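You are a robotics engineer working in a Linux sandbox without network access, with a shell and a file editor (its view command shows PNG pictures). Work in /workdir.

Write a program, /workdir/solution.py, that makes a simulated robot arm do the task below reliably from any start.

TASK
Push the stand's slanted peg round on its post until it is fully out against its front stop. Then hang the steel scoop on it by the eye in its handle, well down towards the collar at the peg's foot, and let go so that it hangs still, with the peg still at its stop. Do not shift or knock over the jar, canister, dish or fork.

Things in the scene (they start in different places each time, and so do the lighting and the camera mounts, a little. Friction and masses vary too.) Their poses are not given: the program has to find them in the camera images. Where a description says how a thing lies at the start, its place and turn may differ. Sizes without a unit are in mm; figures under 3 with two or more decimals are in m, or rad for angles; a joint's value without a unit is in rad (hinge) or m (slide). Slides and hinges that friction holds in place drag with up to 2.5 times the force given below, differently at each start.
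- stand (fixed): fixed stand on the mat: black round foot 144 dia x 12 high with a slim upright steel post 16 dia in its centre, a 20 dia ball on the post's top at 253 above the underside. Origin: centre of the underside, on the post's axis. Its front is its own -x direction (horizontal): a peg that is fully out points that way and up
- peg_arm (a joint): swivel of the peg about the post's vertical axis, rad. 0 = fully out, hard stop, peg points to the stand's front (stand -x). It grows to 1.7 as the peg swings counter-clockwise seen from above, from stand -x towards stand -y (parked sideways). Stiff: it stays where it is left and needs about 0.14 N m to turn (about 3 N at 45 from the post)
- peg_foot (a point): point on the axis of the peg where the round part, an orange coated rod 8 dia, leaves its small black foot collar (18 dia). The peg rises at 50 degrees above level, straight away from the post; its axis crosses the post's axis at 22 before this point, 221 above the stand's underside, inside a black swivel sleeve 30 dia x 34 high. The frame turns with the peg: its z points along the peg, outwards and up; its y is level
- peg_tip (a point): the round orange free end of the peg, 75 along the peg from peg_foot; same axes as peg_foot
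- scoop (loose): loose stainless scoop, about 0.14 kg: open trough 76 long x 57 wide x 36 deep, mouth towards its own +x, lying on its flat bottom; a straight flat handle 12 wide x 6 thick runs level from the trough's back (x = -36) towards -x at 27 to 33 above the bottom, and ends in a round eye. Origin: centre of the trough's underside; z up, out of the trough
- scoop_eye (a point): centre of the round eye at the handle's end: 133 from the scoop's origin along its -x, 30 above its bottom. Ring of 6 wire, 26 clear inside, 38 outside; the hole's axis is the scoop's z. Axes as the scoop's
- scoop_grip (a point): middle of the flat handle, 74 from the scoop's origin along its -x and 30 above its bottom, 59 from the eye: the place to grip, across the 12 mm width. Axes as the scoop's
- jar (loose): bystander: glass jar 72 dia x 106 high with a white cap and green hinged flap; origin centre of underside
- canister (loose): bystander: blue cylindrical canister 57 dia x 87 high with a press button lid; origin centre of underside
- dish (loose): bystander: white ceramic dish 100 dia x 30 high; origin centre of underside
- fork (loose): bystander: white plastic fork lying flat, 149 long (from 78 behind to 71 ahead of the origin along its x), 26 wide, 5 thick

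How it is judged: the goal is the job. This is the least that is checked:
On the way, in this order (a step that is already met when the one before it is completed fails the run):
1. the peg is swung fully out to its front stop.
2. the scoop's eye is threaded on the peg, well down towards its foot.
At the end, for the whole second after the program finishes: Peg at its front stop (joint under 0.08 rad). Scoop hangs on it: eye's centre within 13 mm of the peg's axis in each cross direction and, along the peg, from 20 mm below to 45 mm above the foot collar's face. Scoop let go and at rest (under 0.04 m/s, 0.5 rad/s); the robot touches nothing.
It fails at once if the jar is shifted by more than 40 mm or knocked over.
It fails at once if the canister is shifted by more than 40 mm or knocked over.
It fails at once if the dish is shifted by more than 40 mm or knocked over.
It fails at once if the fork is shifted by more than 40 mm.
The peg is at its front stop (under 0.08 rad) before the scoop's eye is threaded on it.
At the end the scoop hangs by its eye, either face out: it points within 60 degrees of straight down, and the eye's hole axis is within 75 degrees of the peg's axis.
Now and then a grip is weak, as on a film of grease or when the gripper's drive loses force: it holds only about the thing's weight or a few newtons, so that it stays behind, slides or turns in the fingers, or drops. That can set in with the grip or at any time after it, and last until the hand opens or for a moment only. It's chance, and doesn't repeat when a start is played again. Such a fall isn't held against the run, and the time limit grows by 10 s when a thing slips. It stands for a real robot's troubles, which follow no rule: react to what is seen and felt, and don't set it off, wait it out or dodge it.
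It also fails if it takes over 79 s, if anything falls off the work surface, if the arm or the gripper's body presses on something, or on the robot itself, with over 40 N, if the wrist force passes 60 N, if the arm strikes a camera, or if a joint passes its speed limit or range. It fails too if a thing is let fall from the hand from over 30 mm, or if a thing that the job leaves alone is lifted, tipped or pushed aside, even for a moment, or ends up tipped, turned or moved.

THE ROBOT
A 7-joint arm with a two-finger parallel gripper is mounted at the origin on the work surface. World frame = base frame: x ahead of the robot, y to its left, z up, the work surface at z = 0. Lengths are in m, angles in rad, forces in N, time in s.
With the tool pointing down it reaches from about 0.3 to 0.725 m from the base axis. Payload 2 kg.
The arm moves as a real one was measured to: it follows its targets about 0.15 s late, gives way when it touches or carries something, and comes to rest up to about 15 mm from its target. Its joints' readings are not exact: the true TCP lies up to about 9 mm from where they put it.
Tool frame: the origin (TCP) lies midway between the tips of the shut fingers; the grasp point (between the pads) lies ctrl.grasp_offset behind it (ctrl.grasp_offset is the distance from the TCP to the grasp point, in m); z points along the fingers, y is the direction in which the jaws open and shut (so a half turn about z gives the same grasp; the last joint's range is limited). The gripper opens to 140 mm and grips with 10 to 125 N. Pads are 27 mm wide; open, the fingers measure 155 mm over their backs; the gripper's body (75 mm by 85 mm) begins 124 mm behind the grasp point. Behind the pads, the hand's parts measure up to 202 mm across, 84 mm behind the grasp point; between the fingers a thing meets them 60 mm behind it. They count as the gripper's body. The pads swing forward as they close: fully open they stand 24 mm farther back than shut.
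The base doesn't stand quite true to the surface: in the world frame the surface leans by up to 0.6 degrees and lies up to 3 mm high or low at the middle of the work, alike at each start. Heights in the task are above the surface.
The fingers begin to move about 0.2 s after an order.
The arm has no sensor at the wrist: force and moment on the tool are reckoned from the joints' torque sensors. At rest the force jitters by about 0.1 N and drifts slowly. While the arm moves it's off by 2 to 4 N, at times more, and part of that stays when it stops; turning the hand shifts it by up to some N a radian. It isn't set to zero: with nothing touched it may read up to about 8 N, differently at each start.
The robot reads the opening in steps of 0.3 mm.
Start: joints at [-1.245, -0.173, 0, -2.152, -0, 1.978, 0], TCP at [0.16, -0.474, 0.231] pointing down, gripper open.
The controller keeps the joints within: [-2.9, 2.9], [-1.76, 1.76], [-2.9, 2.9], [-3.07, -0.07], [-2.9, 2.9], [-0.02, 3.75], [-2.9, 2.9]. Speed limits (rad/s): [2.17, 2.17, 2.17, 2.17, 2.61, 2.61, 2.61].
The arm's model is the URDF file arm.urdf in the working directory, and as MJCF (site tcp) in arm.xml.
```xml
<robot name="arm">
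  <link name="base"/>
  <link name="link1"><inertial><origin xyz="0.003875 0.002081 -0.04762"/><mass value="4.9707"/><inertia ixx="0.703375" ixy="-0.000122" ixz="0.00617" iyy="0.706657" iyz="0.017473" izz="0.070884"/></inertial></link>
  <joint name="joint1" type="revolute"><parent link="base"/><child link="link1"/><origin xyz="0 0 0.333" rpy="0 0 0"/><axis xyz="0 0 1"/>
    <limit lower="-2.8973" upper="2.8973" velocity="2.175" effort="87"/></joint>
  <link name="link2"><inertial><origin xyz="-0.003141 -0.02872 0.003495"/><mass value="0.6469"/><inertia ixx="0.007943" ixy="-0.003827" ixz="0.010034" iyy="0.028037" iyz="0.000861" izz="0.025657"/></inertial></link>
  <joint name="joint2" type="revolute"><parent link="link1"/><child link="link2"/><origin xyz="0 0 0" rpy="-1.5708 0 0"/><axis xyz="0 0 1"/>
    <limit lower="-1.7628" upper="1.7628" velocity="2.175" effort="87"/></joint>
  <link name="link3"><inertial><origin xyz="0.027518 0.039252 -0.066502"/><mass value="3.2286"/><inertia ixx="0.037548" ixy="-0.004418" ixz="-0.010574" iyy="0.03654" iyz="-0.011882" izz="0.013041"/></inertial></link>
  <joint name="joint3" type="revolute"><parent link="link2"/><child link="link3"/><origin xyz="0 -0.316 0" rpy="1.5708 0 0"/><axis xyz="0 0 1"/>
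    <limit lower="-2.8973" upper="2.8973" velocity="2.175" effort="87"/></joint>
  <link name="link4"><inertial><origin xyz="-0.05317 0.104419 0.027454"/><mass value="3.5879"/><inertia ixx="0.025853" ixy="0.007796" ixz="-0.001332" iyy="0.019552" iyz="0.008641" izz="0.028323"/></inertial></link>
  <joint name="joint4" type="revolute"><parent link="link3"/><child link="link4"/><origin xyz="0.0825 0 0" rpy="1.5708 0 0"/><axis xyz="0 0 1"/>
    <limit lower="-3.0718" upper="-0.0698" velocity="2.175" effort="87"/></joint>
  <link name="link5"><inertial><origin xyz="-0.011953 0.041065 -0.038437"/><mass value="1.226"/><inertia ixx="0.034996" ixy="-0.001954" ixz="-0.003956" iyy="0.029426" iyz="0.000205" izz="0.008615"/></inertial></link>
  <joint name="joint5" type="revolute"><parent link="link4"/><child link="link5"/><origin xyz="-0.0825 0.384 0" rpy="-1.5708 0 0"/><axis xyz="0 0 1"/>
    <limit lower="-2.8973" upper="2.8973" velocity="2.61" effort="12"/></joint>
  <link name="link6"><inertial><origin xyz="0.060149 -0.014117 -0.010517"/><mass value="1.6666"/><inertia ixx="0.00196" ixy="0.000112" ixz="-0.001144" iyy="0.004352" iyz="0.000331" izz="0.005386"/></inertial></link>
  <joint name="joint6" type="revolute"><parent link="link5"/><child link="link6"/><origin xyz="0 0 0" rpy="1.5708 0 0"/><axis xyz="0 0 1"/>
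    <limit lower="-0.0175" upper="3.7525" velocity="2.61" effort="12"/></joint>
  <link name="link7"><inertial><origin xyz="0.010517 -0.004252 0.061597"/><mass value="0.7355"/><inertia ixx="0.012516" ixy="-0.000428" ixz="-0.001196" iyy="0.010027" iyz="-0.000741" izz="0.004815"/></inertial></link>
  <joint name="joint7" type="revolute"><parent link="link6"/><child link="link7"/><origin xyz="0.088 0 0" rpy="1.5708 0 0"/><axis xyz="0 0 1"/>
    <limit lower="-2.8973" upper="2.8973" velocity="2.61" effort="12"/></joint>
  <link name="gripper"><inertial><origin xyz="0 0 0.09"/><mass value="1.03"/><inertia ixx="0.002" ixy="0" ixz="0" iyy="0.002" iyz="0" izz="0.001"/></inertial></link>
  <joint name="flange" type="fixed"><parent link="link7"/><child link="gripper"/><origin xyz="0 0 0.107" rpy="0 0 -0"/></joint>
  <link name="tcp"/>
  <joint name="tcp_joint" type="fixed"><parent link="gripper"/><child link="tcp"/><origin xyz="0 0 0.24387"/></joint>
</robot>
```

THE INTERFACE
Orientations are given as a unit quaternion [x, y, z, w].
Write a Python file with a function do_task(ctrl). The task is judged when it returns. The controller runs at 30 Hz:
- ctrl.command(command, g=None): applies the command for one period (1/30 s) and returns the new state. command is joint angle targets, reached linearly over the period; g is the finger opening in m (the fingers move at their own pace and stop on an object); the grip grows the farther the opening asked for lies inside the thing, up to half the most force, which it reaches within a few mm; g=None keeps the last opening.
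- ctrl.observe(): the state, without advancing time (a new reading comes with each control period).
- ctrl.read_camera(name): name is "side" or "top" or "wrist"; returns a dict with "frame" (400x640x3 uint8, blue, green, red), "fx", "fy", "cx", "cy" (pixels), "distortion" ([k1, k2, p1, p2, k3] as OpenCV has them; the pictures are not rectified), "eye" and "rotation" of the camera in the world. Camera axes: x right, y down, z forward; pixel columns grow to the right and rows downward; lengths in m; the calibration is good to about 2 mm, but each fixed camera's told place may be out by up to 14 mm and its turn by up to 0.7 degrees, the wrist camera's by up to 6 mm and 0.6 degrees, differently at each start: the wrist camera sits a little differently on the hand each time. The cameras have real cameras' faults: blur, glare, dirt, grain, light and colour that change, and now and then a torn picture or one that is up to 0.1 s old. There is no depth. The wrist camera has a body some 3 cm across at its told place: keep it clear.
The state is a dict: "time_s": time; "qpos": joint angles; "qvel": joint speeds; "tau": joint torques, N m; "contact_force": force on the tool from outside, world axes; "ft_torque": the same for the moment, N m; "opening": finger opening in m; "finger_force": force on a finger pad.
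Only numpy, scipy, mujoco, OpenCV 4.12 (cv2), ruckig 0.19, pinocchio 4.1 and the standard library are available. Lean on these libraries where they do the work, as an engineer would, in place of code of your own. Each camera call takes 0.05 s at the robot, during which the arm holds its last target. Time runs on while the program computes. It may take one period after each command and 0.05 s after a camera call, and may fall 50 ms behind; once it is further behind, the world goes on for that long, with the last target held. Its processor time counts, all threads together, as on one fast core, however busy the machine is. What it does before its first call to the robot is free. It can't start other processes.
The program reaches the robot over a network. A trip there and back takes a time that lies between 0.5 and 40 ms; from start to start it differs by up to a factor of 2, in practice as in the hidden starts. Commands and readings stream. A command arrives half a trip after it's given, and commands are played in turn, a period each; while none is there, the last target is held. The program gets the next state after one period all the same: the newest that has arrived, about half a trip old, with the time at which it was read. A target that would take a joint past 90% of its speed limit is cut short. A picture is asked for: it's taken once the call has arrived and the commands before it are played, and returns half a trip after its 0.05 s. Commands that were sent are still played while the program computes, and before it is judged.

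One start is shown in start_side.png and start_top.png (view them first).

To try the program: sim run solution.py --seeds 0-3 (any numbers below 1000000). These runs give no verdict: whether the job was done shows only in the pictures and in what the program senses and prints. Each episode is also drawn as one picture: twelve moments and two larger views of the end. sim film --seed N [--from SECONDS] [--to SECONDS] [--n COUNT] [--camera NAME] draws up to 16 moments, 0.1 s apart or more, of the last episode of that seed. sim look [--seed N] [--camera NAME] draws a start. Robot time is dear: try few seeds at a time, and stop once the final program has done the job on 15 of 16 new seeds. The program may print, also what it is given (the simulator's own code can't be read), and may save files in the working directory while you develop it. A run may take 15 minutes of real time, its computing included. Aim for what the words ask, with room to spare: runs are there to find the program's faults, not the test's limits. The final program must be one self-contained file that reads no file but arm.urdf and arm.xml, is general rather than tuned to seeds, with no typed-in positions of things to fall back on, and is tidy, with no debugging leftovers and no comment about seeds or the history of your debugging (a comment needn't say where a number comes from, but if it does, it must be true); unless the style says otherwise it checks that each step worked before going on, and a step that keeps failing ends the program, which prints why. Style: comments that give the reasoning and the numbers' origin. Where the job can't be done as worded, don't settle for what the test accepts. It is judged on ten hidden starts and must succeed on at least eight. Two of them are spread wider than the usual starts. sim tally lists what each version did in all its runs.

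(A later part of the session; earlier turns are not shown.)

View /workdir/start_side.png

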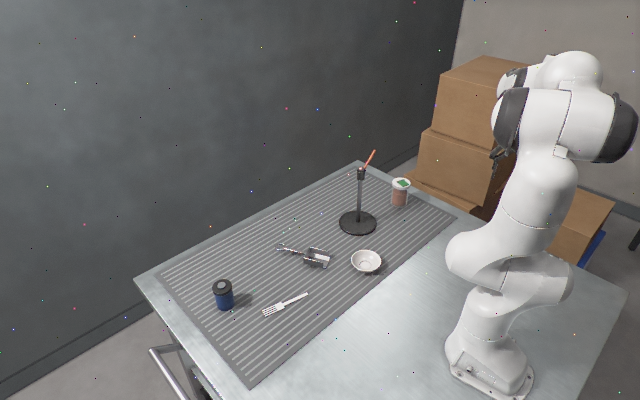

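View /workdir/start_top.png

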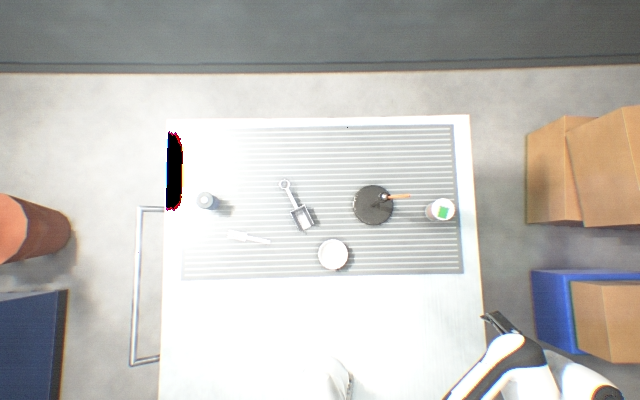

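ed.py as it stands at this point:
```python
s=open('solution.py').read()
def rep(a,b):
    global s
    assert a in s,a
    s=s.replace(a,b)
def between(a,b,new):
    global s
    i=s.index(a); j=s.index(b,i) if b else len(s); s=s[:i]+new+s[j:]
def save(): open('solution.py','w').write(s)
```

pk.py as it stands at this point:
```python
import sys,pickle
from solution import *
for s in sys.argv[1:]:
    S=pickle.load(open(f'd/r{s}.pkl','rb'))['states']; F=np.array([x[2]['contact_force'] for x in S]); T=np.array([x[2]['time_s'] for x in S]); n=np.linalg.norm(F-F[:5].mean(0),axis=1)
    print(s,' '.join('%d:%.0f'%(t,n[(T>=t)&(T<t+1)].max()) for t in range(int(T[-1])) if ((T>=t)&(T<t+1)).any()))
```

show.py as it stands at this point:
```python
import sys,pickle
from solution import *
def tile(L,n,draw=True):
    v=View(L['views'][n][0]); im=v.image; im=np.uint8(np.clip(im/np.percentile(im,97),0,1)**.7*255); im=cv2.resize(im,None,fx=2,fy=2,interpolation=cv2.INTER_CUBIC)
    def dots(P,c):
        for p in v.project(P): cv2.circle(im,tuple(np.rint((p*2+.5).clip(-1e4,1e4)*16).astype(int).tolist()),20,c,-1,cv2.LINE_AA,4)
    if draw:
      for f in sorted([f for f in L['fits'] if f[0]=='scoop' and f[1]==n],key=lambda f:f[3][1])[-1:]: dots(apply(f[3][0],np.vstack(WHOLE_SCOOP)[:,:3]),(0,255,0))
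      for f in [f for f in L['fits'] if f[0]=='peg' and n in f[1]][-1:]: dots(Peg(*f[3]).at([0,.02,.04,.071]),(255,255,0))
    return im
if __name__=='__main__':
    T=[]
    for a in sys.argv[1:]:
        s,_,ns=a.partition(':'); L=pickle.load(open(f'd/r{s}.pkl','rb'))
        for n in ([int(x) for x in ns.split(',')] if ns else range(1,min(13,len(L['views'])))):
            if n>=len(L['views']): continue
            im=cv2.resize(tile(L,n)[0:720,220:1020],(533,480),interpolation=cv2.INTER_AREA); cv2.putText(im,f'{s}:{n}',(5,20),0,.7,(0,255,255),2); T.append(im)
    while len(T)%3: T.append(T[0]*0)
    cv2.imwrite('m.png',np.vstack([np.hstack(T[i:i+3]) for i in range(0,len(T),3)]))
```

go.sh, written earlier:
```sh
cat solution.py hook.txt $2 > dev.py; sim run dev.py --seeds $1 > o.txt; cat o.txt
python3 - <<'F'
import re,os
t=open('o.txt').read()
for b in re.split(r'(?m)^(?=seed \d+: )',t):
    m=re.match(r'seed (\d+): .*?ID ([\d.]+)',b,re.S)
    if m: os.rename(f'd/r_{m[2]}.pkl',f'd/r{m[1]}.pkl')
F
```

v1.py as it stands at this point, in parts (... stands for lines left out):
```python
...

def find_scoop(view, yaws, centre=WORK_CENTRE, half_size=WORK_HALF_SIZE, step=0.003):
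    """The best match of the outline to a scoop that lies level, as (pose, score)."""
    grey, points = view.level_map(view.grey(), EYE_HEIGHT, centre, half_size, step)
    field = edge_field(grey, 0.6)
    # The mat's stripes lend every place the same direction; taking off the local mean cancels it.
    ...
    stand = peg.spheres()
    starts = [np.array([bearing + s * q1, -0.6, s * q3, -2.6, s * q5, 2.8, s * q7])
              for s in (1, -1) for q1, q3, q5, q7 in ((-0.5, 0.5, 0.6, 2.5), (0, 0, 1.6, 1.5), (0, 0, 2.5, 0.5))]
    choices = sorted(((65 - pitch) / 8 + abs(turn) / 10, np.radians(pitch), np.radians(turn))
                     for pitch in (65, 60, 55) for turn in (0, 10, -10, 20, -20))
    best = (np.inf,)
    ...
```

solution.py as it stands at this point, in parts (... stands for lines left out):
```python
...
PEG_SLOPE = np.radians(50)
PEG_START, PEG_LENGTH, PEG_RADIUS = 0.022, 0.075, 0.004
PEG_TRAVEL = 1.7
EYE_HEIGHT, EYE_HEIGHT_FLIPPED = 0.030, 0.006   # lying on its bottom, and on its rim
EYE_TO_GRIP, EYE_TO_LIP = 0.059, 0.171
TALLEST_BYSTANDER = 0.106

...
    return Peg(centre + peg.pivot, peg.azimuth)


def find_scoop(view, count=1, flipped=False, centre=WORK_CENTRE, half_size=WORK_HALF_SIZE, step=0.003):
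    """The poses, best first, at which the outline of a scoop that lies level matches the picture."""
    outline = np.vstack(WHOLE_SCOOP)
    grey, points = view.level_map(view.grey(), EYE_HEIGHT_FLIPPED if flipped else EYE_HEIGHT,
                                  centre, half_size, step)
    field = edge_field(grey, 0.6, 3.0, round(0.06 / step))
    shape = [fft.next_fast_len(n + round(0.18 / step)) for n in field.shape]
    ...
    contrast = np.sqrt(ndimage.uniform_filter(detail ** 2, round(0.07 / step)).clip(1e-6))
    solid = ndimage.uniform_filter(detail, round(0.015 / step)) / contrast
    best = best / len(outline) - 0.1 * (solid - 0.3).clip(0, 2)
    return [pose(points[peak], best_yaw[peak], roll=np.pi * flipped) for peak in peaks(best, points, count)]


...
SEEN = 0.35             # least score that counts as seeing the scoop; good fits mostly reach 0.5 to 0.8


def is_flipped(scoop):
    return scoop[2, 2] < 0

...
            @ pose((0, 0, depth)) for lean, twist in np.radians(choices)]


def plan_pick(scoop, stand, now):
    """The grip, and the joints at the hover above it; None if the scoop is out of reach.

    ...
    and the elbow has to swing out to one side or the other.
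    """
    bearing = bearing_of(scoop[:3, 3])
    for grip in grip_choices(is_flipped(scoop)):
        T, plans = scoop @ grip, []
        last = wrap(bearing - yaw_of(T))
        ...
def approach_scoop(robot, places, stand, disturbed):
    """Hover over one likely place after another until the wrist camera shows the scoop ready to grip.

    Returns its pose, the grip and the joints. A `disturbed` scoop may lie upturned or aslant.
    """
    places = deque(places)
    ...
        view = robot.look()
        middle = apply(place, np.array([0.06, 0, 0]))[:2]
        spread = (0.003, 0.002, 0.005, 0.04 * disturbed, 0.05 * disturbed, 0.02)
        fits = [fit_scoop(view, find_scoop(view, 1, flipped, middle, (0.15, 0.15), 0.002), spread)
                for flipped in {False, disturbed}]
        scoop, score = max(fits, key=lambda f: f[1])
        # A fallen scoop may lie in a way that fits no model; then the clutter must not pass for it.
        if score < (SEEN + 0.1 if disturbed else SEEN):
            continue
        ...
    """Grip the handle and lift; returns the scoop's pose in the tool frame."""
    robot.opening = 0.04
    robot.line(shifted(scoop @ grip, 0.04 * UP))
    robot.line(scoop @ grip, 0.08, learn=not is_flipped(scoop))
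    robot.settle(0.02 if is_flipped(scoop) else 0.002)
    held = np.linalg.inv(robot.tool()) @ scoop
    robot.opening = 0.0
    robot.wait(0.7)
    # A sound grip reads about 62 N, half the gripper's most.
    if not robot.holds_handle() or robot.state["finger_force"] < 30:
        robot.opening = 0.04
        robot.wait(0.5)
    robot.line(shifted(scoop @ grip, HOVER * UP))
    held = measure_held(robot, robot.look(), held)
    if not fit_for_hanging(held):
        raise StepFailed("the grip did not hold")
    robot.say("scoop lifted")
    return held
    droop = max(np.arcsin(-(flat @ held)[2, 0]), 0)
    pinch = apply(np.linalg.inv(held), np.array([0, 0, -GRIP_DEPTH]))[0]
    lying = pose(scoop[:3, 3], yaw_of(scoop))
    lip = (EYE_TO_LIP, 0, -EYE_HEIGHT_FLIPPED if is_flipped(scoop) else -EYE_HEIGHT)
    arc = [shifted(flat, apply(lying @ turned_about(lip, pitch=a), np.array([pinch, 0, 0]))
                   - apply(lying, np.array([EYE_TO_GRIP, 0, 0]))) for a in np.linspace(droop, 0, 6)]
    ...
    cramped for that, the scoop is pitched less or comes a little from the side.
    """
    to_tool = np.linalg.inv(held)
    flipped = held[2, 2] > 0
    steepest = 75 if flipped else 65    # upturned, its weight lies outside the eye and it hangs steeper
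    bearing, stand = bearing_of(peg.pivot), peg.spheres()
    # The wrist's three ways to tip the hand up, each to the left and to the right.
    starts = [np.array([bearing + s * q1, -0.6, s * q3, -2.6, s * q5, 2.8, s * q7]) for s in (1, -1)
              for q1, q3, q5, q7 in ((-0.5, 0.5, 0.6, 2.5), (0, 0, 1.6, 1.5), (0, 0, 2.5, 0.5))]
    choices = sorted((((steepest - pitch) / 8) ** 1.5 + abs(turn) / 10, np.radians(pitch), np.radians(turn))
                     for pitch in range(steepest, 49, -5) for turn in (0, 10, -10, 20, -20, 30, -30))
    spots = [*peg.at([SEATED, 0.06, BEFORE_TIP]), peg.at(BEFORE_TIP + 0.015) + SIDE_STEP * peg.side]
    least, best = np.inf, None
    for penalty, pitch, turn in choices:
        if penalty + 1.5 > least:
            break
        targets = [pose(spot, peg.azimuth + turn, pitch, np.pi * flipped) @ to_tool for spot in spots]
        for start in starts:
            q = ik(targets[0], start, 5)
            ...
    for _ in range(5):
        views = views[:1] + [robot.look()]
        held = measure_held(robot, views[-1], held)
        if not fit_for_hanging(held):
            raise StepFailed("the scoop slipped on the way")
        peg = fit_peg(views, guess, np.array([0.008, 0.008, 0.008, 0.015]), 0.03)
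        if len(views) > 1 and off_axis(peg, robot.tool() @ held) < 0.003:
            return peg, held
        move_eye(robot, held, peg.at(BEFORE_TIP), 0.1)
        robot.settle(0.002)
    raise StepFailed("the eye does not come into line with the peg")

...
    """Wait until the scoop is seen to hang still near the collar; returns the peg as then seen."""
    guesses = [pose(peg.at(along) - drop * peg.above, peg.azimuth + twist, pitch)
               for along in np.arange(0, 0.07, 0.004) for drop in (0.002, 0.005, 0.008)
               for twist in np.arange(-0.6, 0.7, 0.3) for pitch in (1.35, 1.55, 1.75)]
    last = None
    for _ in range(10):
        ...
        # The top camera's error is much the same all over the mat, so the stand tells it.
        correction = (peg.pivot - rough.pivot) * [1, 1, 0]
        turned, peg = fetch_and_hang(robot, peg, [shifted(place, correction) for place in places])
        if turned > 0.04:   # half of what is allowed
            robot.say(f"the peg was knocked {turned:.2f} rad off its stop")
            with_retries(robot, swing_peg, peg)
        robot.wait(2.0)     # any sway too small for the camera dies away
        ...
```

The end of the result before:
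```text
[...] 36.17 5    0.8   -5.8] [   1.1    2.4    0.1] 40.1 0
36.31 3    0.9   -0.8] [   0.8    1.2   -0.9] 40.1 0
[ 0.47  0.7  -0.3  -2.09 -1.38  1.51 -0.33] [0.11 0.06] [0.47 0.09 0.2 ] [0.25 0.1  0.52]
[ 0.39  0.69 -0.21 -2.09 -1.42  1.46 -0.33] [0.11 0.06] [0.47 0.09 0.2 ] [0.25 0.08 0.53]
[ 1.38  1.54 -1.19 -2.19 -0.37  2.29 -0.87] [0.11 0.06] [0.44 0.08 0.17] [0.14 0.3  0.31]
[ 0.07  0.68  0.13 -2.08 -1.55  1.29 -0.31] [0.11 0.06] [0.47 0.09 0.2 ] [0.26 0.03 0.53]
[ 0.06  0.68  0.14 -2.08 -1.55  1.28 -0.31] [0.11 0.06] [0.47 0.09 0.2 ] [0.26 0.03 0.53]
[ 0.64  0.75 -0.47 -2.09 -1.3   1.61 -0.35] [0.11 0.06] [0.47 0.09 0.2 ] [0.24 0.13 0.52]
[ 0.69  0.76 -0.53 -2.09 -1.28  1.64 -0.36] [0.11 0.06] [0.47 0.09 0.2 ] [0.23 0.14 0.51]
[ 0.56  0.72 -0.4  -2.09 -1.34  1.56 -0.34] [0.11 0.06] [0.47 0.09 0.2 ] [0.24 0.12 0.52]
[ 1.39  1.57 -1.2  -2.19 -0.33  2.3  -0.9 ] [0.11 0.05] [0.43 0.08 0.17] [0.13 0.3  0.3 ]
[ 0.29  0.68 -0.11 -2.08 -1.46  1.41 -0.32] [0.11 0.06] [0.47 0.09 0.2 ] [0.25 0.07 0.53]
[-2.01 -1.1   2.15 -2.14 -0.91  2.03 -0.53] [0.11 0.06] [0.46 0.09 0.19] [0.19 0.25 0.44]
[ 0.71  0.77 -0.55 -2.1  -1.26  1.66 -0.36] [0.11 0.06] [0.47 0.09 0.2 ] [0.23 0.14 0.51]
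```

```bash
cd /workdir; python3 - <<'E'
from ed import *
rep('''    # A sound grip reads about 62 N, half the gripper's most.
    if not robot.holds_handle() or robot.state["finger_force"] < 30:''','''    if not robot.grips_firmly():''')
rep('''    if not fit_for_hanging(held):
        raise StepFailed("the grip did not hold")''','''    if not (robot.grips_firmly() and fit_for_hanging(held)):
        raise StepFailed("the grip did not hold")''')
rep('''    def lead(''','''    def grips_firmly(self):
        """A sound grip reads about 62 N, half the gripper's most."""
        return self.holds_handle() and self.state["finger_force"] > 45

    def lead(''')
save()
E
sed -i 's/(.6,.0,.17),np.radians(100),np.radians(128)/(.52,-.22,.23),np.radians(90),np.radians(125)/' fC.txt;  bash go.sh 32 fC.txt; python3 pk.py 32; python3 show.py 32:4,5,6,7,8,9,10,11,12
```

View /workdir/m.png

```text
seed 32: ran (65.2 s, 3.67 s of it while the program computed)
  peaks (forces smoothed over 0.04 s; joint_speed as a share of its limit): {'wrist_N': 20.6, 'joint_speed': 0.65}
  printed:
     10.8 s: peg swung 1.36 rad to its stop
     20.1 s: scoop lifted
     25.3 s: test drop
     40.3 s: the wrist camera finds no scoop within reach
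     50.9 s: the wrist camera finds no scoop within reach
     57.0 s: the wrist camera finds no scoop within reach
     63.2 s: the wrist camera finds no scoop within reach
     63.2 s: gave up: five tries did not get the scoop onto the peg
    P1:[  4 -27   1] -0.105 P2:[-2 -1  1] -0.017 s3:0.65 s4:0.76 s4:0.76 s6:0.12 s6:0.13 s7:0.17 s7:0.16 s8:0.28 s8:0.11 s10:0.12 s10:0.13 s11:0.17 s11:0.15 s13:0.00 s13:0.11 s14:0.16 s14:0.13 s16:0.00 s16:0.11 s17:0.17 s17:0.15
    ID 467.7332
seed 32 drawn, picture: /workdir/pics/film_53_32.png
1 run
32 0:6 1:6 2:3 3:4 4:4 5:5 6:6 7:17 8:22 9:3 10:4 11:5 12:5 13:3 14:4 15:4 16:4 17:5 18:5 19:5 20:6 21:5 22:9 23:8 24:7 25:7 26:7 27:3 28:3 29:5 30:4 31:4 32:5 33:4 34:3 35:4 36:3 37:3 38:5 39:3 40:4 41:4 42:4 43:2 44:4 45:5 46:5 47:5 48:4 49:4 50:3 51:3 52:4 53:5 54:4 55:6 56:4 57:3 58:4 59:5 60:5 61:3 62:3
```

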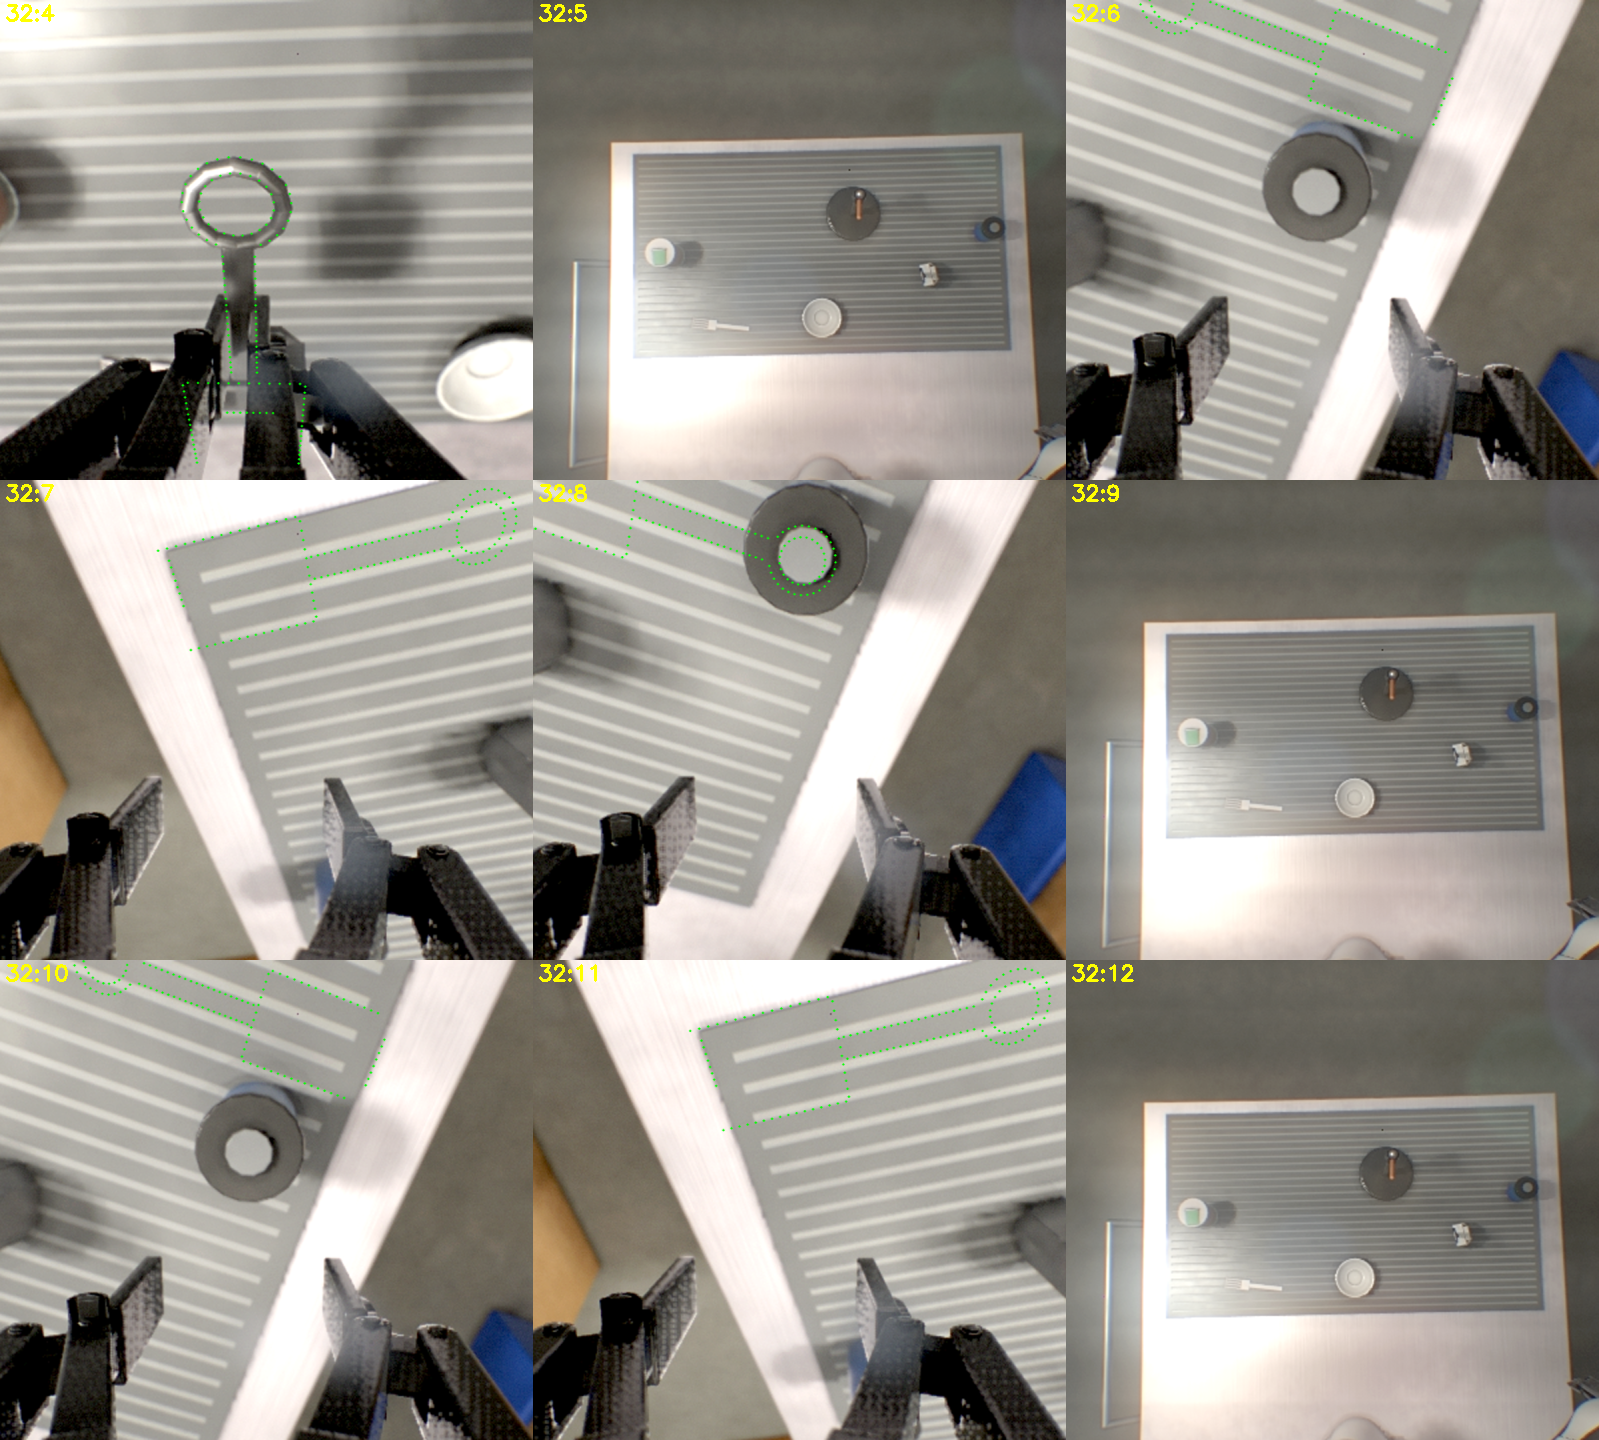

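```bash
cd /workdir; python3 - <<'E'
from ed import *
rep('''EYE_HEIGHT, EYE_HEIGHT_FLIPPED = 0.030, 0.006   # lying on its bottom, and on its rim
EYE_TO_GRIP, EYE_TO_LIP = 0.059, 0.171''','EYE_HEIGHT, EYE_TO_GRIP, EYE_TO_LIP = 0.030, 0.059, 0.171')
rep('count=1, flipped=False, centre','count=1, centre')
rep('''view.level_map(view.grey(), EYE_HEIGHT_FLIPPED if flipped else EYE_HEIGHT,
                                  centre, half_size, step)''','view.level_map(view.grey(), EYE_HEIGHT, centre, half_size, step)')
rep(', roll=np.pi * flipped) for peak',') for peak')
between('def is_flipped','def plan_pick','''def grip_choices():
    """Poses of the tool in the scoop's frame, best first.

    The hand leans over the eye: every degree of lean is one that it need not tip up at the stand,
    where the arm is cramped. A small twist, which the closing pads take out, helps at the last
    joint's end.
    """
    choices = sorted(itertools.product([25, 18, 10, 0], [0, 5, -5]), key=lambda c: 3 * abs(c[1]) - c[0])
    return [pose((EYE_TO_GRIP, 0, 0), twist, -lean, np.pi) @ pose((0, 0, GRIP_DEPTH))
            for lean, twist in np.radians(choices)]


''')
rep('grip_choices(is_flipped(scoop))','grip_choices()')
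rep('may lie upturned or aslant','may lie aslant')
between('        fits = [fit_scoop(view, find','        # A fallen','        scoop, score = fit_scoop(view, find_scoop(view, 1, middle, (0.15, 0.15), 0.002), spread)\n')
rep(', 0.08, learn=not is_flipped(scoop))',', 0.08)')
rep('robot.settle(0.02 if is_flipped(scoop) else 0.002)','robot.settle(0.002)')
rep('-EYE_HEIGHT_FLIPPED if is_flipped(scoop) else -EYE_HEIGHT','-EYE_HEIGHT')
between('    flipped = held[2, 2]','    bearing, stand = ','')
rep('(steepest - pitch)','(65 - pitch)'); rep('range(steepest, 49, -5)','(65, 60, 55, 50)')
rep(', pitch, np.pi * flipped)',', pitch)')
rep('for pitch in (1.35, 1.55, 1.75)','for pitch in (1.25, 1.4, 1.55)')
rep('''        if turned > 0.04:   # half of what is allowed
''','''        # Half of the 0.08 rad allowed calls for another push, unless that would use up the time.
        if turned > (0.08 if robot.short_of_time() else 0.04):
''')
save()
E
grep -n flip solution.py; cat solution.py
```

```text
"""Swing the stand's peg out to its stop, then hang the scoop on it by its eye.

The top camera finds the stand and the scoop roughly; the wrist camera measures each from close by.
The scoop is gripped with the wrist camera on the side of its eye, so that one picture shows both
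the eye and the peg, and the errors of the joints' readings and of the camera's mount cancel.

Units are m, rad, N and s. A pose is a 4x4 matrix. The scoop's pose is that of its eye: x towards
the trough, z along the hole.
"""
import itertools
from collections import deque
from functools import cached_property

import cv2
import mujoco
import numpy as np
from scipy import fft, ndimage
from scipy.interpolate import CubicSpline
from scipy.optimize import least_squares
from scipy.spatial.transform import Rotation

cv2.setNumThreads(1)
RNG = np.random.default_rng(0)
DT = 1 / 30
UP = np.array([0.0, 0.0, 1.0])

# Sizes from the task's description.
FOOT_RADIUS, FOOT_HEIGHT = 0.072, 0.012
PIVOT_HEIGHT = 0.221        # where the peg's axis crosses the post's
PEG_SLOPE = np.radians(50)
PEG_START, PEG_LENGTH, PEG_RADIUS = 0.022, 0.075, 0.004
PEG_TRAVEL = 1.7
EYE_HEIGHT, EYE_TO_GRIP, EYE_TO_LIP = 0.030, 0.059, 0.171
TALLEST_BYSTANDER = 0.106


class StepFailed(Exception):
    """A step's check showed that it did not work."""


class GaveUp(Exception):
    """There is no sense in trying again."""


def pose(xyz=(0, 0, 0), yaw=0.0, pitch=0.0, roll=0.0):
    T = np.eye(4)
    T[:3, :3] = Rotation.from_euler("ZYX", [yaw, pitch, roll]).as_matrix()
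    T[:3, 3] = xyz
    return T


def shifted(T, offset):
    """The pose moved by an offset in world axes."""
    return pose(offset) @ T


def apply(T, points):
    return points @ T[:3, :3].T + T[:3, 3]


def turned_about(point, **angles):
    """A rotation about a point."""
    return pose(point, **angles) @ pose(np.negative(point))


def yaw_of(T):
    return np.arctan2(T[1, 0], T[0, 0])


def bearing_of(point):
    return np.arctan2(point[1], point[0])


def heading(angle):
    return np.array([np.cos(angle), np.sin(angle), 0.0])


def wrap(angle):
    return (angle + np.pi) % (2 * np.pi) - np.pi


class Peg:
    """The peg, given by its pivot on the post's axis and the compass angle in which it points."""

    def __init__(self, pivot, azimuth):
        self.pivot, self.azimuth = np.array(pivot, float), azimuth
        self.axis = np.cos(PEG_SLOPE) * heading(azimuth) + np.sin(PEG_SLOPE) * UP
        self.side = heading(azimuth + np.pi / 2)    # away from the stop
        self.above = np.cross(self.axis, self.side)

    def at(self, along):
        """The point on the axis this far out from the collar's face."""
        return self.pivot + np.multiply.outer(PEG_START + np.asarray(along), self.axis)

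    def spheres(self):
        """The stand as rows of (x, y, z, radius): post, sleeve, ball and peg."""
        post = [(*(self.pivot - d * UP), 0.012) for d in np.arange(0.02, 0.21, 0.02)]
        head = [(*self.pivot, 0.02), (*(self.pivot + 0.03 * UP), 0.012)]
        return np.array(post + head + [(*p, 0.008) for p in self.at(np.linspace(0, 0.072, 6))])


# ---------------------------------------------------------------------------------- kinematics

MODEL = mujoco.MjModel.from_xml_path("arm.xml")
MODEL.opt.gravity[:] = 0    # the controller carries the arm's own weight
MODEL.opt.disableflags |= mujoco.mjtDisableBit.mjDSBL_CONSTRAINT
DATA = mujoco.MjData(MODEL)
Q_LOW, Q_HIGH = MODEL.jnt_range.T.copy()
SPEED_LIMIT = np.array([2.17] * 4 + [2.61] * 3)
# Plans keep off the joints' ends by more than the tracking error. The elbow keeps off farther:
# folded, it brings the wrist to the shoulder, and stretched, it is singular.
PLAN_LOW = Q_LOW + [0.1, 0.1, 0.1, 0.2, 0.08, 0.9, 0.06]
PLAN_HIGH = Q_HIGH - [0.1, 0.1, 0.1, 0.6, 0.08, 0.1, 0.06]

# Spheres round the arm, as (body, x, y, z, radius); generous guesses from the pictures.
TRUNK = [("world", 0, 0, 0.08, 0.11), ("world", 0, 0, 0.2, 0.08), ("link2", 0, 0, 0.05, 0.075),
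         ("link2", 0, 0, -0.05, 0.075), ("link2", 0, -0.1, 0, 0.07), ("link2", 0, -0.2, 0, 0.065)]
WRIST = [("link5", 0, 0.07, -0.1, 0.05), ("link5", 0, 0.07, 0, 0.06), ("link5", 0, 0, 0, 0.065),
         ("link7", 0, 0, -0.03, 0.055), ("link7", 0, 0, 0.06, 0.06), ("link7", 0.04, 0.04, 0.08, 0.04)]
FOREARM = [("link4", 0, 0, 0, 0.1), ("link5", 0, 0, -0.3, 0.07), ("link5", 0, 0.02, -0.2, 0.07)]
# The same for the hand when it is no more than half open, in the tool frame; the last is the camera.
HAND = np.array([(0, 0, -0.01, 0.02), (0, 0, -0.045, 0.03), (0, 0.04, -0.095, 0.035),
                 (0, -0.04, -0.095, 0.035), (0, 0, -0.16, 0.055), (0, 0, -0.22, 0.05),
                 (-0.072, -0.013, -0.225, 0.03)])
SCOOP_SPHERES = np.array([(0, 0, 0, 0.019), (0.035, 0, 0, 0.01), (0.08, 0, 0, 0.01),
                          (0.115, 0, -0.012, 0.036), (0.152, 0, -0.012, 0.036)])
ARM_BODIES = [MODEL.body(s[0]).id for s in TRUNK + FOREARM + WRIST]
ARM_SPHERES = np.array([s[1:] for s in TRUNK + FOREARM + WRIST], float)


def fk(q):
    DATA.qpos[:] = q
    mujoco.mj_kinematics(MODEL, DATA)
    T = np.eye(4)
    T[:3, :3], T[:3, 3] = DATA.site_xmat[0].reshape(3, 3), DATA.site_xpos[0]
    return T


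def ik(target, near, ease=0.0, tolerance=0.7, give=0.0):
    """Joint angles close to `near` that put the tool within `tolerance` (mm) of `target`, or None.

    `ease` weighs a wish for 0.3 rad of further room at the joints' ends; `give` widens their range.
    """
    weight = np.array([1000.0] * 3 + [300.0] * 3)   # to mm, with angles taken on a 0.3 m lever

    def excess(q, room):
        return q - np.clip(q, PLAN_LOW + room, PLAN_HIGH - room)

    def residual(q):
        T = fk(q)
        turn = cv2.Rodrigues(T[:3, :3] @ target[:3, :3].T)[0].ravel()
        return np.concatenate([weight * np.concatenate([T[:3, 3] - target[:3, 3], turn]),
                               2 * (q - near), 300 * excess(q, -give), ease * excess(q, 0.3)])

    def jacobian(q):
        fk(q)
        mujoco.mj_comPos(MODEL, DATA)
        J = np.zeros((6, 7))
        mujoco.mj_jacSite(MODEL, DATA, J[:3], J[3:], 0)
        return np.vstack([weight[:, None] * J, 2 * np.eye(7), np.diag(300.0 * (excess(q, -give) != 0)),
                          np.diag(ease * (excess(q, 0.3) != 0))])

    fit = least_squares(residual, near, jacobian, method="lm", x_scale=1.0, ftol=1e-4, max_nfev=50)
    return fit.x if np.linalg.norm(fit.fun[:6]) < tolerance else None


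def follow(targets, q, **options):
    """Joint angles for a row of nearby tool poses, from q on, or None if they need a jump."""
    path = [q]
    for target in targets:
        q = ik(target, q, **options)
        if q is None or np.abs(q - path[-1]).max() > 0.6:
            return None
        path.append(q)
    return np.array(path)


def straight(start, goal):
    """Six poses along the straight way to the goal."""
    turn = Rotation.from_matrix(goal[:3, :3] @ start[:3, :3].T).as_rotvec()
    u = np.linspace(0, 1, 7)[1:, None]
    targets = start + u[:, None] * (goal - start)
    targets[:, :3, :3] = Rotation.from_rotvec(u * turn).as_matrix() @ start[:3, :3]
    return targets


def gap(a, b):
    """The least distance between two sets of spheres."""
    return (np.linalg.norm(a[:, None, :3] - b[:, :3], axis=2) - a[:, 3:] - b[:, 3]).min()


def clearance(q, stand, held=None):
    """Room between the arm (with the scoop at `held` in the tool frame) and the stand or its own
    trunk, and the height of the hand's lowest point."""
    T = fk(q)
    arm = ARM_SPHERES.copy()
    arm[:, :3] = DATA.xpos[ARM_BODIES] + np.einsum(
        "nij,nj->ni", DATA.xmat[ARM_BODIES].reshape(-1, 3, 3), arm[:, :3])
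    trunk, forearm, wrist = np.split(arm, [len(TRUNK), len(TRUNK + FOREARM)])
    parts = [wrist, np.hstack([apply(T, HAND[:, :3]), HAND[:, 3:]])]
    if held is not None:
        parts.append(np.hstack([apply(T @ held, SCOOP_SPHERES[:, :3]), SCOOP_SPHERES[:, 3:]]))
    hand = np.vstack(parts)
    return min(gap(hand, np.vstack([stand, trunk])), gap(forearm, stand)), (hand[:, 2] - hand[:, 3]).min()


def plan_transit(start, goal, stand, held=None):
    """A joint path that clears the stand by 50 mm and the tallest bystander by 45 mm.

    It is a Bezier curve, bent from the straight line no more than it has to be. Near its ends it
    need be no clearer than the ends themselves.
    """
    u = np.linspace(0, 1, 25)[:, None]
    wanted = np.array([0.05, TALLEST_BYSTANDER + 0.045])
    short = [np.maximum(wanted - clearance(q, stand, held), 0) for q in (start, goal)]
    needed = wanted - np.maximum(short[0] * (1.5 - 4 * u).clip(0, 1), short[1] * (4 * u - 2.5).clip(0, 1))

    def curve(bend):
        a, b = np.clip(np.linspace(start, goal, 4)[1:3] + bend.reshape(2, 7), PLAN_LOW, PLAN_HIGH)
        return (1 - u) ** 3 * start + 3 * u * (1 - u) * ((1 - u) * a + u * b) + u ** 3 * goal

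    def shortfall(bend, rows=slice(2, -1, 2)):
        return (needed[rows] - [clearance(q, stand, held) for q in curve(bend)[rows]]).clip(0).ravel()

    least, best = np.inf, None
    for scatter in np.linspace(0, 0.7, 8):
        bend = scatter * RNG.normal(size=14)
        if shortfall(bend).max() > 0.003:
            bend = least_squares(lambda b: np.r_[100 * shortfall(b), 0.5 * b], bend, max_nfev=10, ftol=0.05).x
        worst = shortfall(bend, slice(None)).max()
        if worst < least:
            least, best = worst, curve(bend)
        if least < 0.012 + 0.02 * scatter:     # each new try asks a little less
            return best
    raise StepFailed("no clear way for the arm")


# -------------------------------------------------------------------------------------- motion

class Robot:
    """Moves the arm along joint paths and takes pictures.

    The arm acts as if tied to its target by springs and dampers, at the joints and at the flange,
    and its joints have dry friction. The figures are a least-squares fit to logged test moves.
    """

    JOINT_SPRING = np.array([40, 32, 50, 25, 31, 23, 10.0])
    JOINT_DAMPER = np.array([5, 7, 5.5, 5.8, 2.9, 1.8, 1.2])
    FLANGE_SPRING = np.array([750.0] * 3 + [16.0] * 3)
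    FLANGE_DAMPER = np.array([34.0] * 3 + [2.1] * 3)
    FRICTION = np.array([1.03, 1.5, 0.78, 0.68, 0.83, 0.74, 0.38])
    STEADY_TORQUE = np.array([0.15, 1.35, 0.3, -1.15, 0, -0.23, 0.08])

    def __init__(self, ctrl):
        self.ctrl = ctrl
        self.state = ctrl.observe()
        self.q = np.array(self.state["qpos"])   # where the plan has the joints now
        self.home = self.q.copy()
        self.target = self.q.copy()             # what was last sent to the controller
        self.trim = np.zeros(7)                 # learnt offset for what the model misses
        self.recent = deque([self.q] * 4, maxlen=4)
        self.opening = None

    def tool(self):
        return fk(self.state["qpos"])

    def force(self):
        return np.array(self.state["contact_force"])

    def say(self, text):
        print(f"{self.state['time_s']:5.1f} s: {text}")

    def short_of_time(self):
        """A pick and hang takes 20 s or more; the limit is 79 s, or 89 s after a slip."""
        return self.state["time_s"] > 66

    def holds_handle(self):
        """Squeezed on the 12 mm handle the opening reads 9 mm; on nothing it reads 0."""
        return self.opening == 0 and self.state["opening"] > 0.003

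    def grips_firmly(self):
        """A sound grip reads about 62 N, half the gripper's most."""
        return self.holds_handle() and self.state["finger_force"] > 45

    def lead(self, q, speed, acceleration, push):
        """How far the target has to be ahead of the joints for the springs to drive this motion,
        and to exert the force `push` at the fingertips."""
        DATA.qpos[:], DATA.qvel[:], DATA.qacc[:] = q, speed, acceleration
        mujoco.mj_inverse(MODEL, DATA)
        J, tip = np.zeros((6, 7)), np.zeros((3, 7))
        mujoco.mj_jacBody(MODEL, DATA, J[:3], J[3:], MODEL.body("gripper").id)
        mujoco.mj_jacSite(MODEL, DATA, tip, None, 0)
        torque = (DATA.qfrc_inverse + self.JOINT_DAMPER * speed + J.T @ (self.FLANGE_DAMPER * (J @ speed))
                  + self.FRICTION * np.tanh(speed / 0.006) - self.STEADY_TORQUE + tip.T @ push)
        return np.linalg.solve(np.diag(self.JOINT_SPRING) + J.T * self.FLANGE_SPRING @ J, torque)

    def step(self, q, speed=np.zeros(7), acceleration=0.0, learn=False, push=(0, 0, 0)):
        """One control period of the plan. The only feedback is the slow trim, so the arm stays
        compliant (under 1 N per mm); it is not learnt while the hand may be touching something."""
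        self.q = q
        self.recent.append(q)
        target = q + self.lead(q, speed, acceleration, push) + self.trim
        most = 0.85 * SPEED_LIMIT * DT
        self.target = np.clip(np.clip(target, self.target - most, self.target + most),
                              Q_LOW + 0.005, Q_HIGH - 0.005)
        self.state = self.ctrl.command(self.target, self.opening)
        # A reading answers the command of 2.6 periods before. At speed the doubt in that delay
        # outweighs the error.
        if learn and np.abs(speed).max() < 0.35:
            error = 0.6 * self.recent[0] + 0.4 * self.recent[1] - self.state["qpos"]
            self.trim = np.clip(self.trim + 2.0 * DT * error, -0.03, 0.03)

    def wait(self, seconds):
        for _ in range(round(seconds / DT)):
            self.step(self.q)

    def rest(self):
        """Wait until the arm has been still for as long as a picture can be old (0.1 s)."""
        places = deque(maxlen=4)
        for _ in range(30):
            self.step(self.q)
            places.append(self.tool()[:3, 3])
            if len(places) == 4 and np.ptp(places, axis=0).max() < 0.0004:
                break

    def settle(self, tolerance):
        """Come to rest; while friction leaves the tool short of the plan, move it the rest of the way."""
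        goal = self.q
        self.rest()
        for _ in range(3):
            if np.linalg.norm((self.tool() - fk(goal))[:3, 3]) < tolerance:
                break
            self.trim = np.clip(self.trim + 0.5 * (goal - self.state["qpos"]), -0.03, 0.03)
            self.run(np.array([self.state["qpos"], goal]), learn=False)
            self.rest()

    def run(self, path, speed=0.5, learn=True):
        """Play a joint path with a minimum-jerk profile, at no more than `speed` (m/s) on average."""
        n = len(path) - 1
        travel = np.linalg.norm(np.diff([fk(q)[:3, 3] for q in path], axis=0), axis=1).sum()
        turn = n * (np.abs(np.diff(path, axis=0)) / SPEED_LIMIT).max()
        # The profile's peak rate is 1.875 times its mean; this keeps it under 65 % of the limits.
        duration = max(travel / speed, 2.9 * turn, 0.3 + 1.8 * np.sqrt(turn))
        t = np.linspace(0, 1, round(duration / DT) + 1)
        points = CubicSpline(np.linspace(0, 1, n + 1), path)(t ** 3 * (10 - 15 * t + 6 * t ** 2))
        speeds = np.gradient(points, DT, axis=0)
        accelerations = np.gradient(speeds, DT, axis=0)
< truncated lines 348-720 >
...s at the last
    joint's end.
    """
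    choices = sorted(itertools.product([25, 18, 10, 0], [0, 5, -5]), key=lambda c: 3 * abs(c[1]) - c[0])
    return [pose((EYE_TO_GRIP, 0, 0), twist, -lean, np.pi) @ pose((0, 0, GRIP_DEPTH))
            for lean, twist in np.radians(choices)]


def plan_pick(scoop, stand, now):
    """The grip, and the joints at the hover above it; None if the scoop is out of reach.

    The eye usually points away from the robot, so the last joint is near an end of its range
    and the elbow has to swing out to one side or the other.
    """
    bearing = bearing_of(scoop[:3, 3])
    for grip in grip_choices():
        T, plans = scoop @ grip, []
        last = wrap(bearing - yaw_of(T))
        ends = [-2.7, 2.7] if abs(last) > 2.7 else [last]
        for q7, swing in itertools.product(ends, (-0.5, 0.5)):
            # Solved 10 mm farther out, so that there is reach left for the close look's correction.
            q = ik(shifted(T, 0.01 * heading(bearing)),
                   np.array([bearing - 0.7 * swing, 0.7, swing, -1.6, 0, 1.9, q7]), 5)
            path = None if q is None else follow([shifted(T, h * HOVER * UP) for h in (0, 0.5, 1)], q)
            if path is not None and min(clearance(q, stand)[0] for q in path[1:]) > 0.01:
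                plans.append((np.abs(path[:, 2]).max() + 0.1 * np.abs(path[-1] - now).max(), path[-1]))
        if plans:
            return grip, min(plans, key=lambda p: p[0])[1]
    return None


def approach_scoop(robot, places, stand, disturbed):
    """Hover over one likely place after another until the wrist camera shows the scoop ready to grip.

    Returns its pose, the grip and the joints. A `disturbed` scoop may lie aslant.
    """
    places = deque(places)
    robot.opening = 0.07    # wide enough to see the trough between the fingers
    for _ in range(4):
        plan = None
        while places and plan is None:
            place = places.popleft()
            plan = plan_pick(place, stand, robot.q)
        if plan is None or robot.short_of_time():
            break
        grip, q = plan
        robot.transit(q, stand)
        view = robot.look()
        middle = apply(place, np.array([0.06, 0, 0]))[:2]
        spread = (0.003, 0.002, 0.005, 0.04 * disturbed, 0.05 * disturbed, 0.02)
        scoop, score = fit_scoop(view, find_scoop(view, 1, middle, (0.15, 0.15), 0.002), spread)
        # A fallen scoop may lie in a way that fits no model; then the clutter must not pass for it.
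        if score < (SEEN + 0.1 if disturbed else SEEN):
            continue
        way = straight(fk(robot.q), scoop @ grip)
        path = follow(way, robot.q)
        as_planned = np.trace(place[:3, :3].T @ scoop[:3, :3]) > 1 + 2 * np.cos(0.25)
        if as_planned and path is not None and min(clearance(q, stand)[0] for q in path) > 0.003:
            return scoop, grip, q
        places.appendleft(scoop)
    raise StepFailed("the wrist camera finds no scoop within reach")


def measure_held(robot, view, held):
    """The scoop's pose in the tool frame, or None if it is not seen there. Between the pads it can
    only have slid along the handle and turned about the jaws' axis."""
    if not robot.holds_handle():
        return None
    tool = robot.tool()
    slides = np.array([held @ pose((x, 0, 0)) for x in np.arange(-0.01, 0.031, 0.002)])
    # Leaning about 70 degrees, the ring comes up against the fingers.
    turns = np.radians(np.arange(-10, 71, 2)) - np.arcsin(held[2, 0])
    guesses = np.vstack([tool @ turned_about((0, 0, -GRIP_DEPTH), pitch=-turn) @ slides for turn in turns])
    near = fit_scoop(view, [tool @ held], (0.003, 0.004, 0.002, 0, 0.04, 0.02), EYE_END)
    wide = fit_scoop(view, guesses, (0.002, 0.004, 0.002, 0, 0.04, 0.02), EYE_END)
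    # The wide search has more chances to match something else, so it has to score higher.
    seen, score = wide if wide[1] > max(near[1] + 0.05, SEEN) else near
    return np.linalg.inv(tool) @ seen if score > 0.7 * SEEN else None


def fit_for_hanging(held):
    """The peg passes the fingers only while the eye stands 40 mm or more off the hand's axis."""
    return held is not None and held[0, 3] < -0.04


def pick_scoop(robot, scoop, grip):
    """Grip the handle and lift; returns the scoop's pose in the tool frame."""
    robot.opening = 0.04
    robot.line(shifted(scoop @ grip, 0.04 * UP))
    robot.line(scoop @ grip, 0.08)
    robot.settle(0.002)
    held = np.linalg.inv(robot.tool()) @ scoop
    robot.opening = 0.0
    robot.wait(0.7)
    if not robot.grips_firmly():
        robot.opening = 0.04
        robot.wait(0.5)
    robot.line(shifted(scoop @ grip, HOVER * UP))
    held = measure_held(robot, robot.look(), held)
    if not (robot.grips_firmly() and fit_for_hanging(held)):
        raise StepFailed("the grip did not hold")
    robot.say("scoop lifted")
    return held


def put_back(robot, scoop, grip, hover, stand):
    """Lay a scoop that has slipped in the fingers down where it was found, to be gripped anew."""
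    as_gripped = np.linalg.inv(grip)
    drooping = turned_about((0, 0, -GRIP_DEPTH), pitch=-0.7) @ as_gripped
    held = measure_held(robot, robot.look(), as_gripped)
    if np.abs(robot.q - hover).max() > 0.5:
        robot.transit(hover, stand, drooping if held is None else held)
        held = measure_held(robot, robot.look(), as_gripped)
    if not robot.holds_handle():
        return
    held = drooping if held is None else held

    # The trough's lip lands first; then the hand swings down round it until the scoop lies flat.
    flat = scoop @ grip
    droop = max(np.arcsin(-(flat @ held)[2, 0]), 0)
    pinch = apply(np.linalg.inv(held), np.array([0, 0, -GRIP_DEPTH]))[0]
    lying = pose(scoop[:3, 3], yaw_of(scoop))
    lip = (EYE_TO_LIP, 0, -EYE_HEIGHT)
    arc = [shifted(flat, apply(lying @ turned_about(lip, pitch=a), np.array([pinch, 0, 0]))
                   - apply(lying, np.array([EYE_TO_GRIP, 0, 0]))) for a in np.linspace(droop, 0, 6)]
    robot.line(shifted(arc[0], 0.025 * UP), 0.1)
    robot.through(arc, 0.07, learn=False)
    robot.opening = 0.04
    robot.wait(0.6)
    robot.line(shifted(flat, HOVER * UP))


# --------------------------------------------------------------------------- hanging the scoop

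# Places of the eye's centre along the peg, from the collar's face.
BEFORE_TIP = PEG_LENGTH + 0.025
THREADED = 0.028    # the ring's top, which leans towards the post, is still clear of the ball
SEATED = 0.016
SIDE_STEP = 0.05    # baseline between the two views that give the peg's distance


def plan_hang(peg, held, now):
    """The joints for the first look at the peg, with the scoop in its attitude for threading.

    The scoop goes on in that one attitude. Pitched 65 degrees its hole is 25 degrees off the peg,
    which leaves 7.5 mm of play, and it has little left to swing when let go. Where the arm is too
    cramped for that, the scoop is pitched less or comes a little from the side.
    """
    to_tool = np.linalg.inv(held)
    bearing, stand = bearing_of(peg.pivot), peg.spheres()
    # The wrist's three ways to tip the hand up, each to the left and to the right.
    starts = [np.array([bearing + s * q1, -0.6, s * q3, -2.6, s * q5, 2.8, s * q7]) for s in (1, -1)
              for q1, q3, q5, q7 in ((-0.5, 0.5, 0.6, 2.5), (0, 0, 1.6, 1.5), (0, 0, 2.5, 0.5))]
    choices = sorted((((65 - pitch) / 8) ** 1.5 + abs(turn) / 10, np.radians(pitch), np.radians(turn))
                     for pitch in (65, 60, 55, 50) for turn in (0, 10, -10, 20, -20, 30, -30))
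    spots = [*peg.at([SEATED, 0.06, BEFORE_TIP]), peg.at(BEFORE_TIP + 0.015) + SIDE_STEP * peg.side]
    least, best = np.inf, None
    for penalty, pitch, turn in choices:
        if penalty + 1.5 > least:
            break
        targets = [pose(spot, peg.azimuth + turn, pitch) @ to_tool for spot in spots]
        for start in starts:
            q = ik(targets[0], start, 5)
            path = None if q is None else follow(targets[1:], q)
            if path is None or min(clearance(q, stand)[0] for q in path) < 0.01:
                continue
            room = np.minimum(path - PLAN_LOW, PLAN_HIGH - path).min()
            cost = (penalty + 0.3 * np.abs(path[-1] - now).max() + np.abs(np.diff(path, axis=0)).max()
                    + 15 * max(0.12 - room, 0))
            if cost < least:
                least, best = cost, path[-1]
    if best is None:
        raise StepFailed("the arm cannot bring the scoop to the peg")
    return best


def move_eye(robot, held, spot, speed):
    """Shift the hand, without turning it, so that the eye's centre comes to `spot`."""
    tool = fk(robot.q)
    robot.line(shifted(tool, spot - (tool @ held)[:3, 3]), speed)


def off_axis(peg, scoop):
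    return np.linalg.norm(np.cross(scoop[:3, 3] - peg.pivot, peg.axis))


def line_up(robot, guess, held):
    """From beside the peg, bring the eye onto its axis before the tip; returns both as now seen.

    The peg is measured afresh, because the joints' errors differ with the arm's posture (by over
    10 mm at the tool between the posture for pushing and this one).
    """
    views = []
    for _ in range(5):
        views = views[:1] + [robot.look()]
        held = measure_held(robot, views[-1], held)
        if not fit_for_hanging(held):
            raise StepFailed("the scoop slipped on the way")
        peg = fit_peg(views, guess, np.array([0.008, 0.008, 0.008, 0.015]), 0.03)
        if len(views) > 1 and off_axis(peg, robot.tool() @ held) < 0.003:
            return peg, held
        move_eye(robot, held, peg.at(BEFORE_TIP), 0.1)
        robot.settle(0.002)
    raise StepFailed("the eye does not come into line with the peg")


def hang_scoop(robot, peg, held):
    """Thread the eye, lower it onto the peg and let go; returns the peg as seen from this posture."""
    robot.transit(plan_hang(peg, held, robot.q), peg.spheres(), held)
    beside = fk(robot.q)
    for _ in range(2):
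        peg, held = line_up(robot, peg, held)
        before = fk(robot.q)
        move_eye(robot, held, peg.at(THREADED), 0.05)
        seen = measure_held(robot, robot.look(), held)
        if not robot.holds_handle():
            break   # it slipped out, maybe onto the peg; the last look tells
        # A ring that is round the peg has its centre within 9 mm of the axis, one beside it 23 mm away.
        if seen is not None and off_axis(peg, robot.tool() @ seen) < 0.012:
            robot.say("eye threaded")
            # Lowered by nearly all its play, the ring has nothing to fall.
            move_eye(robot, seen, peg.at(SEATED) - 0.006 * peg.above, 0.03)
            robot.rest()
            break
        robot.line(before, 0.06)
        robot.line(beside, 0.1)
    else:
        raise StepFailed("the eye keeps missing the peg")
    robot.opening = 0.04
    robot.wait(1.0)
    # Back along the peg, the way the hand came, which is known to be in reach.
    robot.line(shifted(fk(robot.q), 0.07 * peg.axis), 0.1)
    return peg


def check_hanging(robot, peg):
    """Wait until the scoop is seen to hang still near the collar; returns the peg as then seen."""
    guesses = [pose(peg.at(along) - drop * peg.above, peg.azimuth + twist, pitch)
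               for along in np.arange(0, 0.07, 0.004) for drop in (0.002, 0.005, 0.008)
               for twist in np.arange(-0.6, 0.7, 0.3) for pitch in (1.25, 1.4, 1.55)]
    last = None
    for _ in range(10):
        view = robot.look()
        scoop, score = fit_scoop(view, guesses, (0.002, 0.002, 0.002, 0.1, 0.04, 0.06), [RING, HANDLE])
        # Whatever swings the scoop moves the far end of its handle in the picture.
        mark = view.project(apply(scoop, np.array([0.09, 0, 0])))[0]
        hangs = score > 0.7 * SEEN and off_axis(peg, scoop) < 0.013
        if hangs and last is not None and abs(mark - last) < 1.5:
            along = (scoop[:3, 3] - peg.at(0)) @ peg.axis
            if along > 0.04:
                raise GaveUp(f"the scoop hangs, but {1000 * along:.0f} mm up from the collar")
            robot.say(f"scoop hangs still, its eye {1000 * along:.0f} mm from the collar")
            return fit_peg([view], peg, np.array([0.0005, 0.0005, 0.0005, 0.1]))
        last = mark if hangs else None
    raise StepFailed("the scoop is not seen hanging still on the peg")


# ------------------------------------------------------------------------------------- the job

def with_retries(robot, step, *arguments):
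    for _ in range(3):
        try:
            return step(robot, *arguments)
        except StepFailed as failure:
            robot.say(f"{failure}")
    raise GaveUp(f"{step.__name__} failed three times")


def survey(robot):
    """The peg and the scoop's likely places, roughly. The arm must be out of the top camera's way."""
    top = robot.look("top")
    return find_stand(top), find_scoop(top, count=3)


def fetch_and_hang(robot, peg, places):
    """Pick and hang until the scoop stays on the peg; returns how far that turned the peg, and the peg."""
    stand, disturbed = peg.spheres(), False
    for _ in range(5):
        if robot.short_of_time():
            raise GaveUp("no time is left for another try")
        scoop = lifted = None
        try:
            if not places:
                robot.transit(robot.home, stand)
                places = survey(robot)[1]
            scoop, grip, hover = approach_scoop(robot, places, stand, disturbed)
            disturbed = True
            lifted = pick_scoop(robot, scoop, grip)
            before = hang_scoop(robot, peg, lifted)
            after = check_hanging(robot, before)
            return after.azimuth - before.azimuth, after
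        except StepFailed as failure:
            robot.say(f"{failure}")
        # A scoop that never left its place, or is laid back there, needs no new survey.
        places = [] if scoop is None or lifted is not None else [scoop]
        if robot.holds_handle():
            put_back(robot, scoop, grip, hover, stand)
            places = [scoop]
    raise GaveUp("five tries did not get the scoop onto the peg")


def do_task(ctrl):
    robot = Robot(ctrl)
    try:
        rough, places = with_retries(robot, survey)
        peg = with_retries(robot, swing_peg, rough)
        # The top camera's error is much the same all over the mat, so the stand tells it.
        correction = (peg.pivot - rough.pivot) * [1, 1, 0]
        turned, peg = fetch_and_hang(robot, peg, [shifted(place, correction) for place in places])
        # Half of the 0.08 rad allowed calls for another push, unless that would use up the time.
        if turned > (0.08 if robot.short_of_time() else 0.04):
            robot.say(f"the peg was knocked {turned:.2f} rad off its stop")
            with_retries(robot, swing_peg, peg)
        robot.wait(2.0)     # any sway too small for the camera dies away
        robot.say("done")
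    except (StepFailed, GaveUp) as failure:
        robot.say(f"gave up: {failure}")
```

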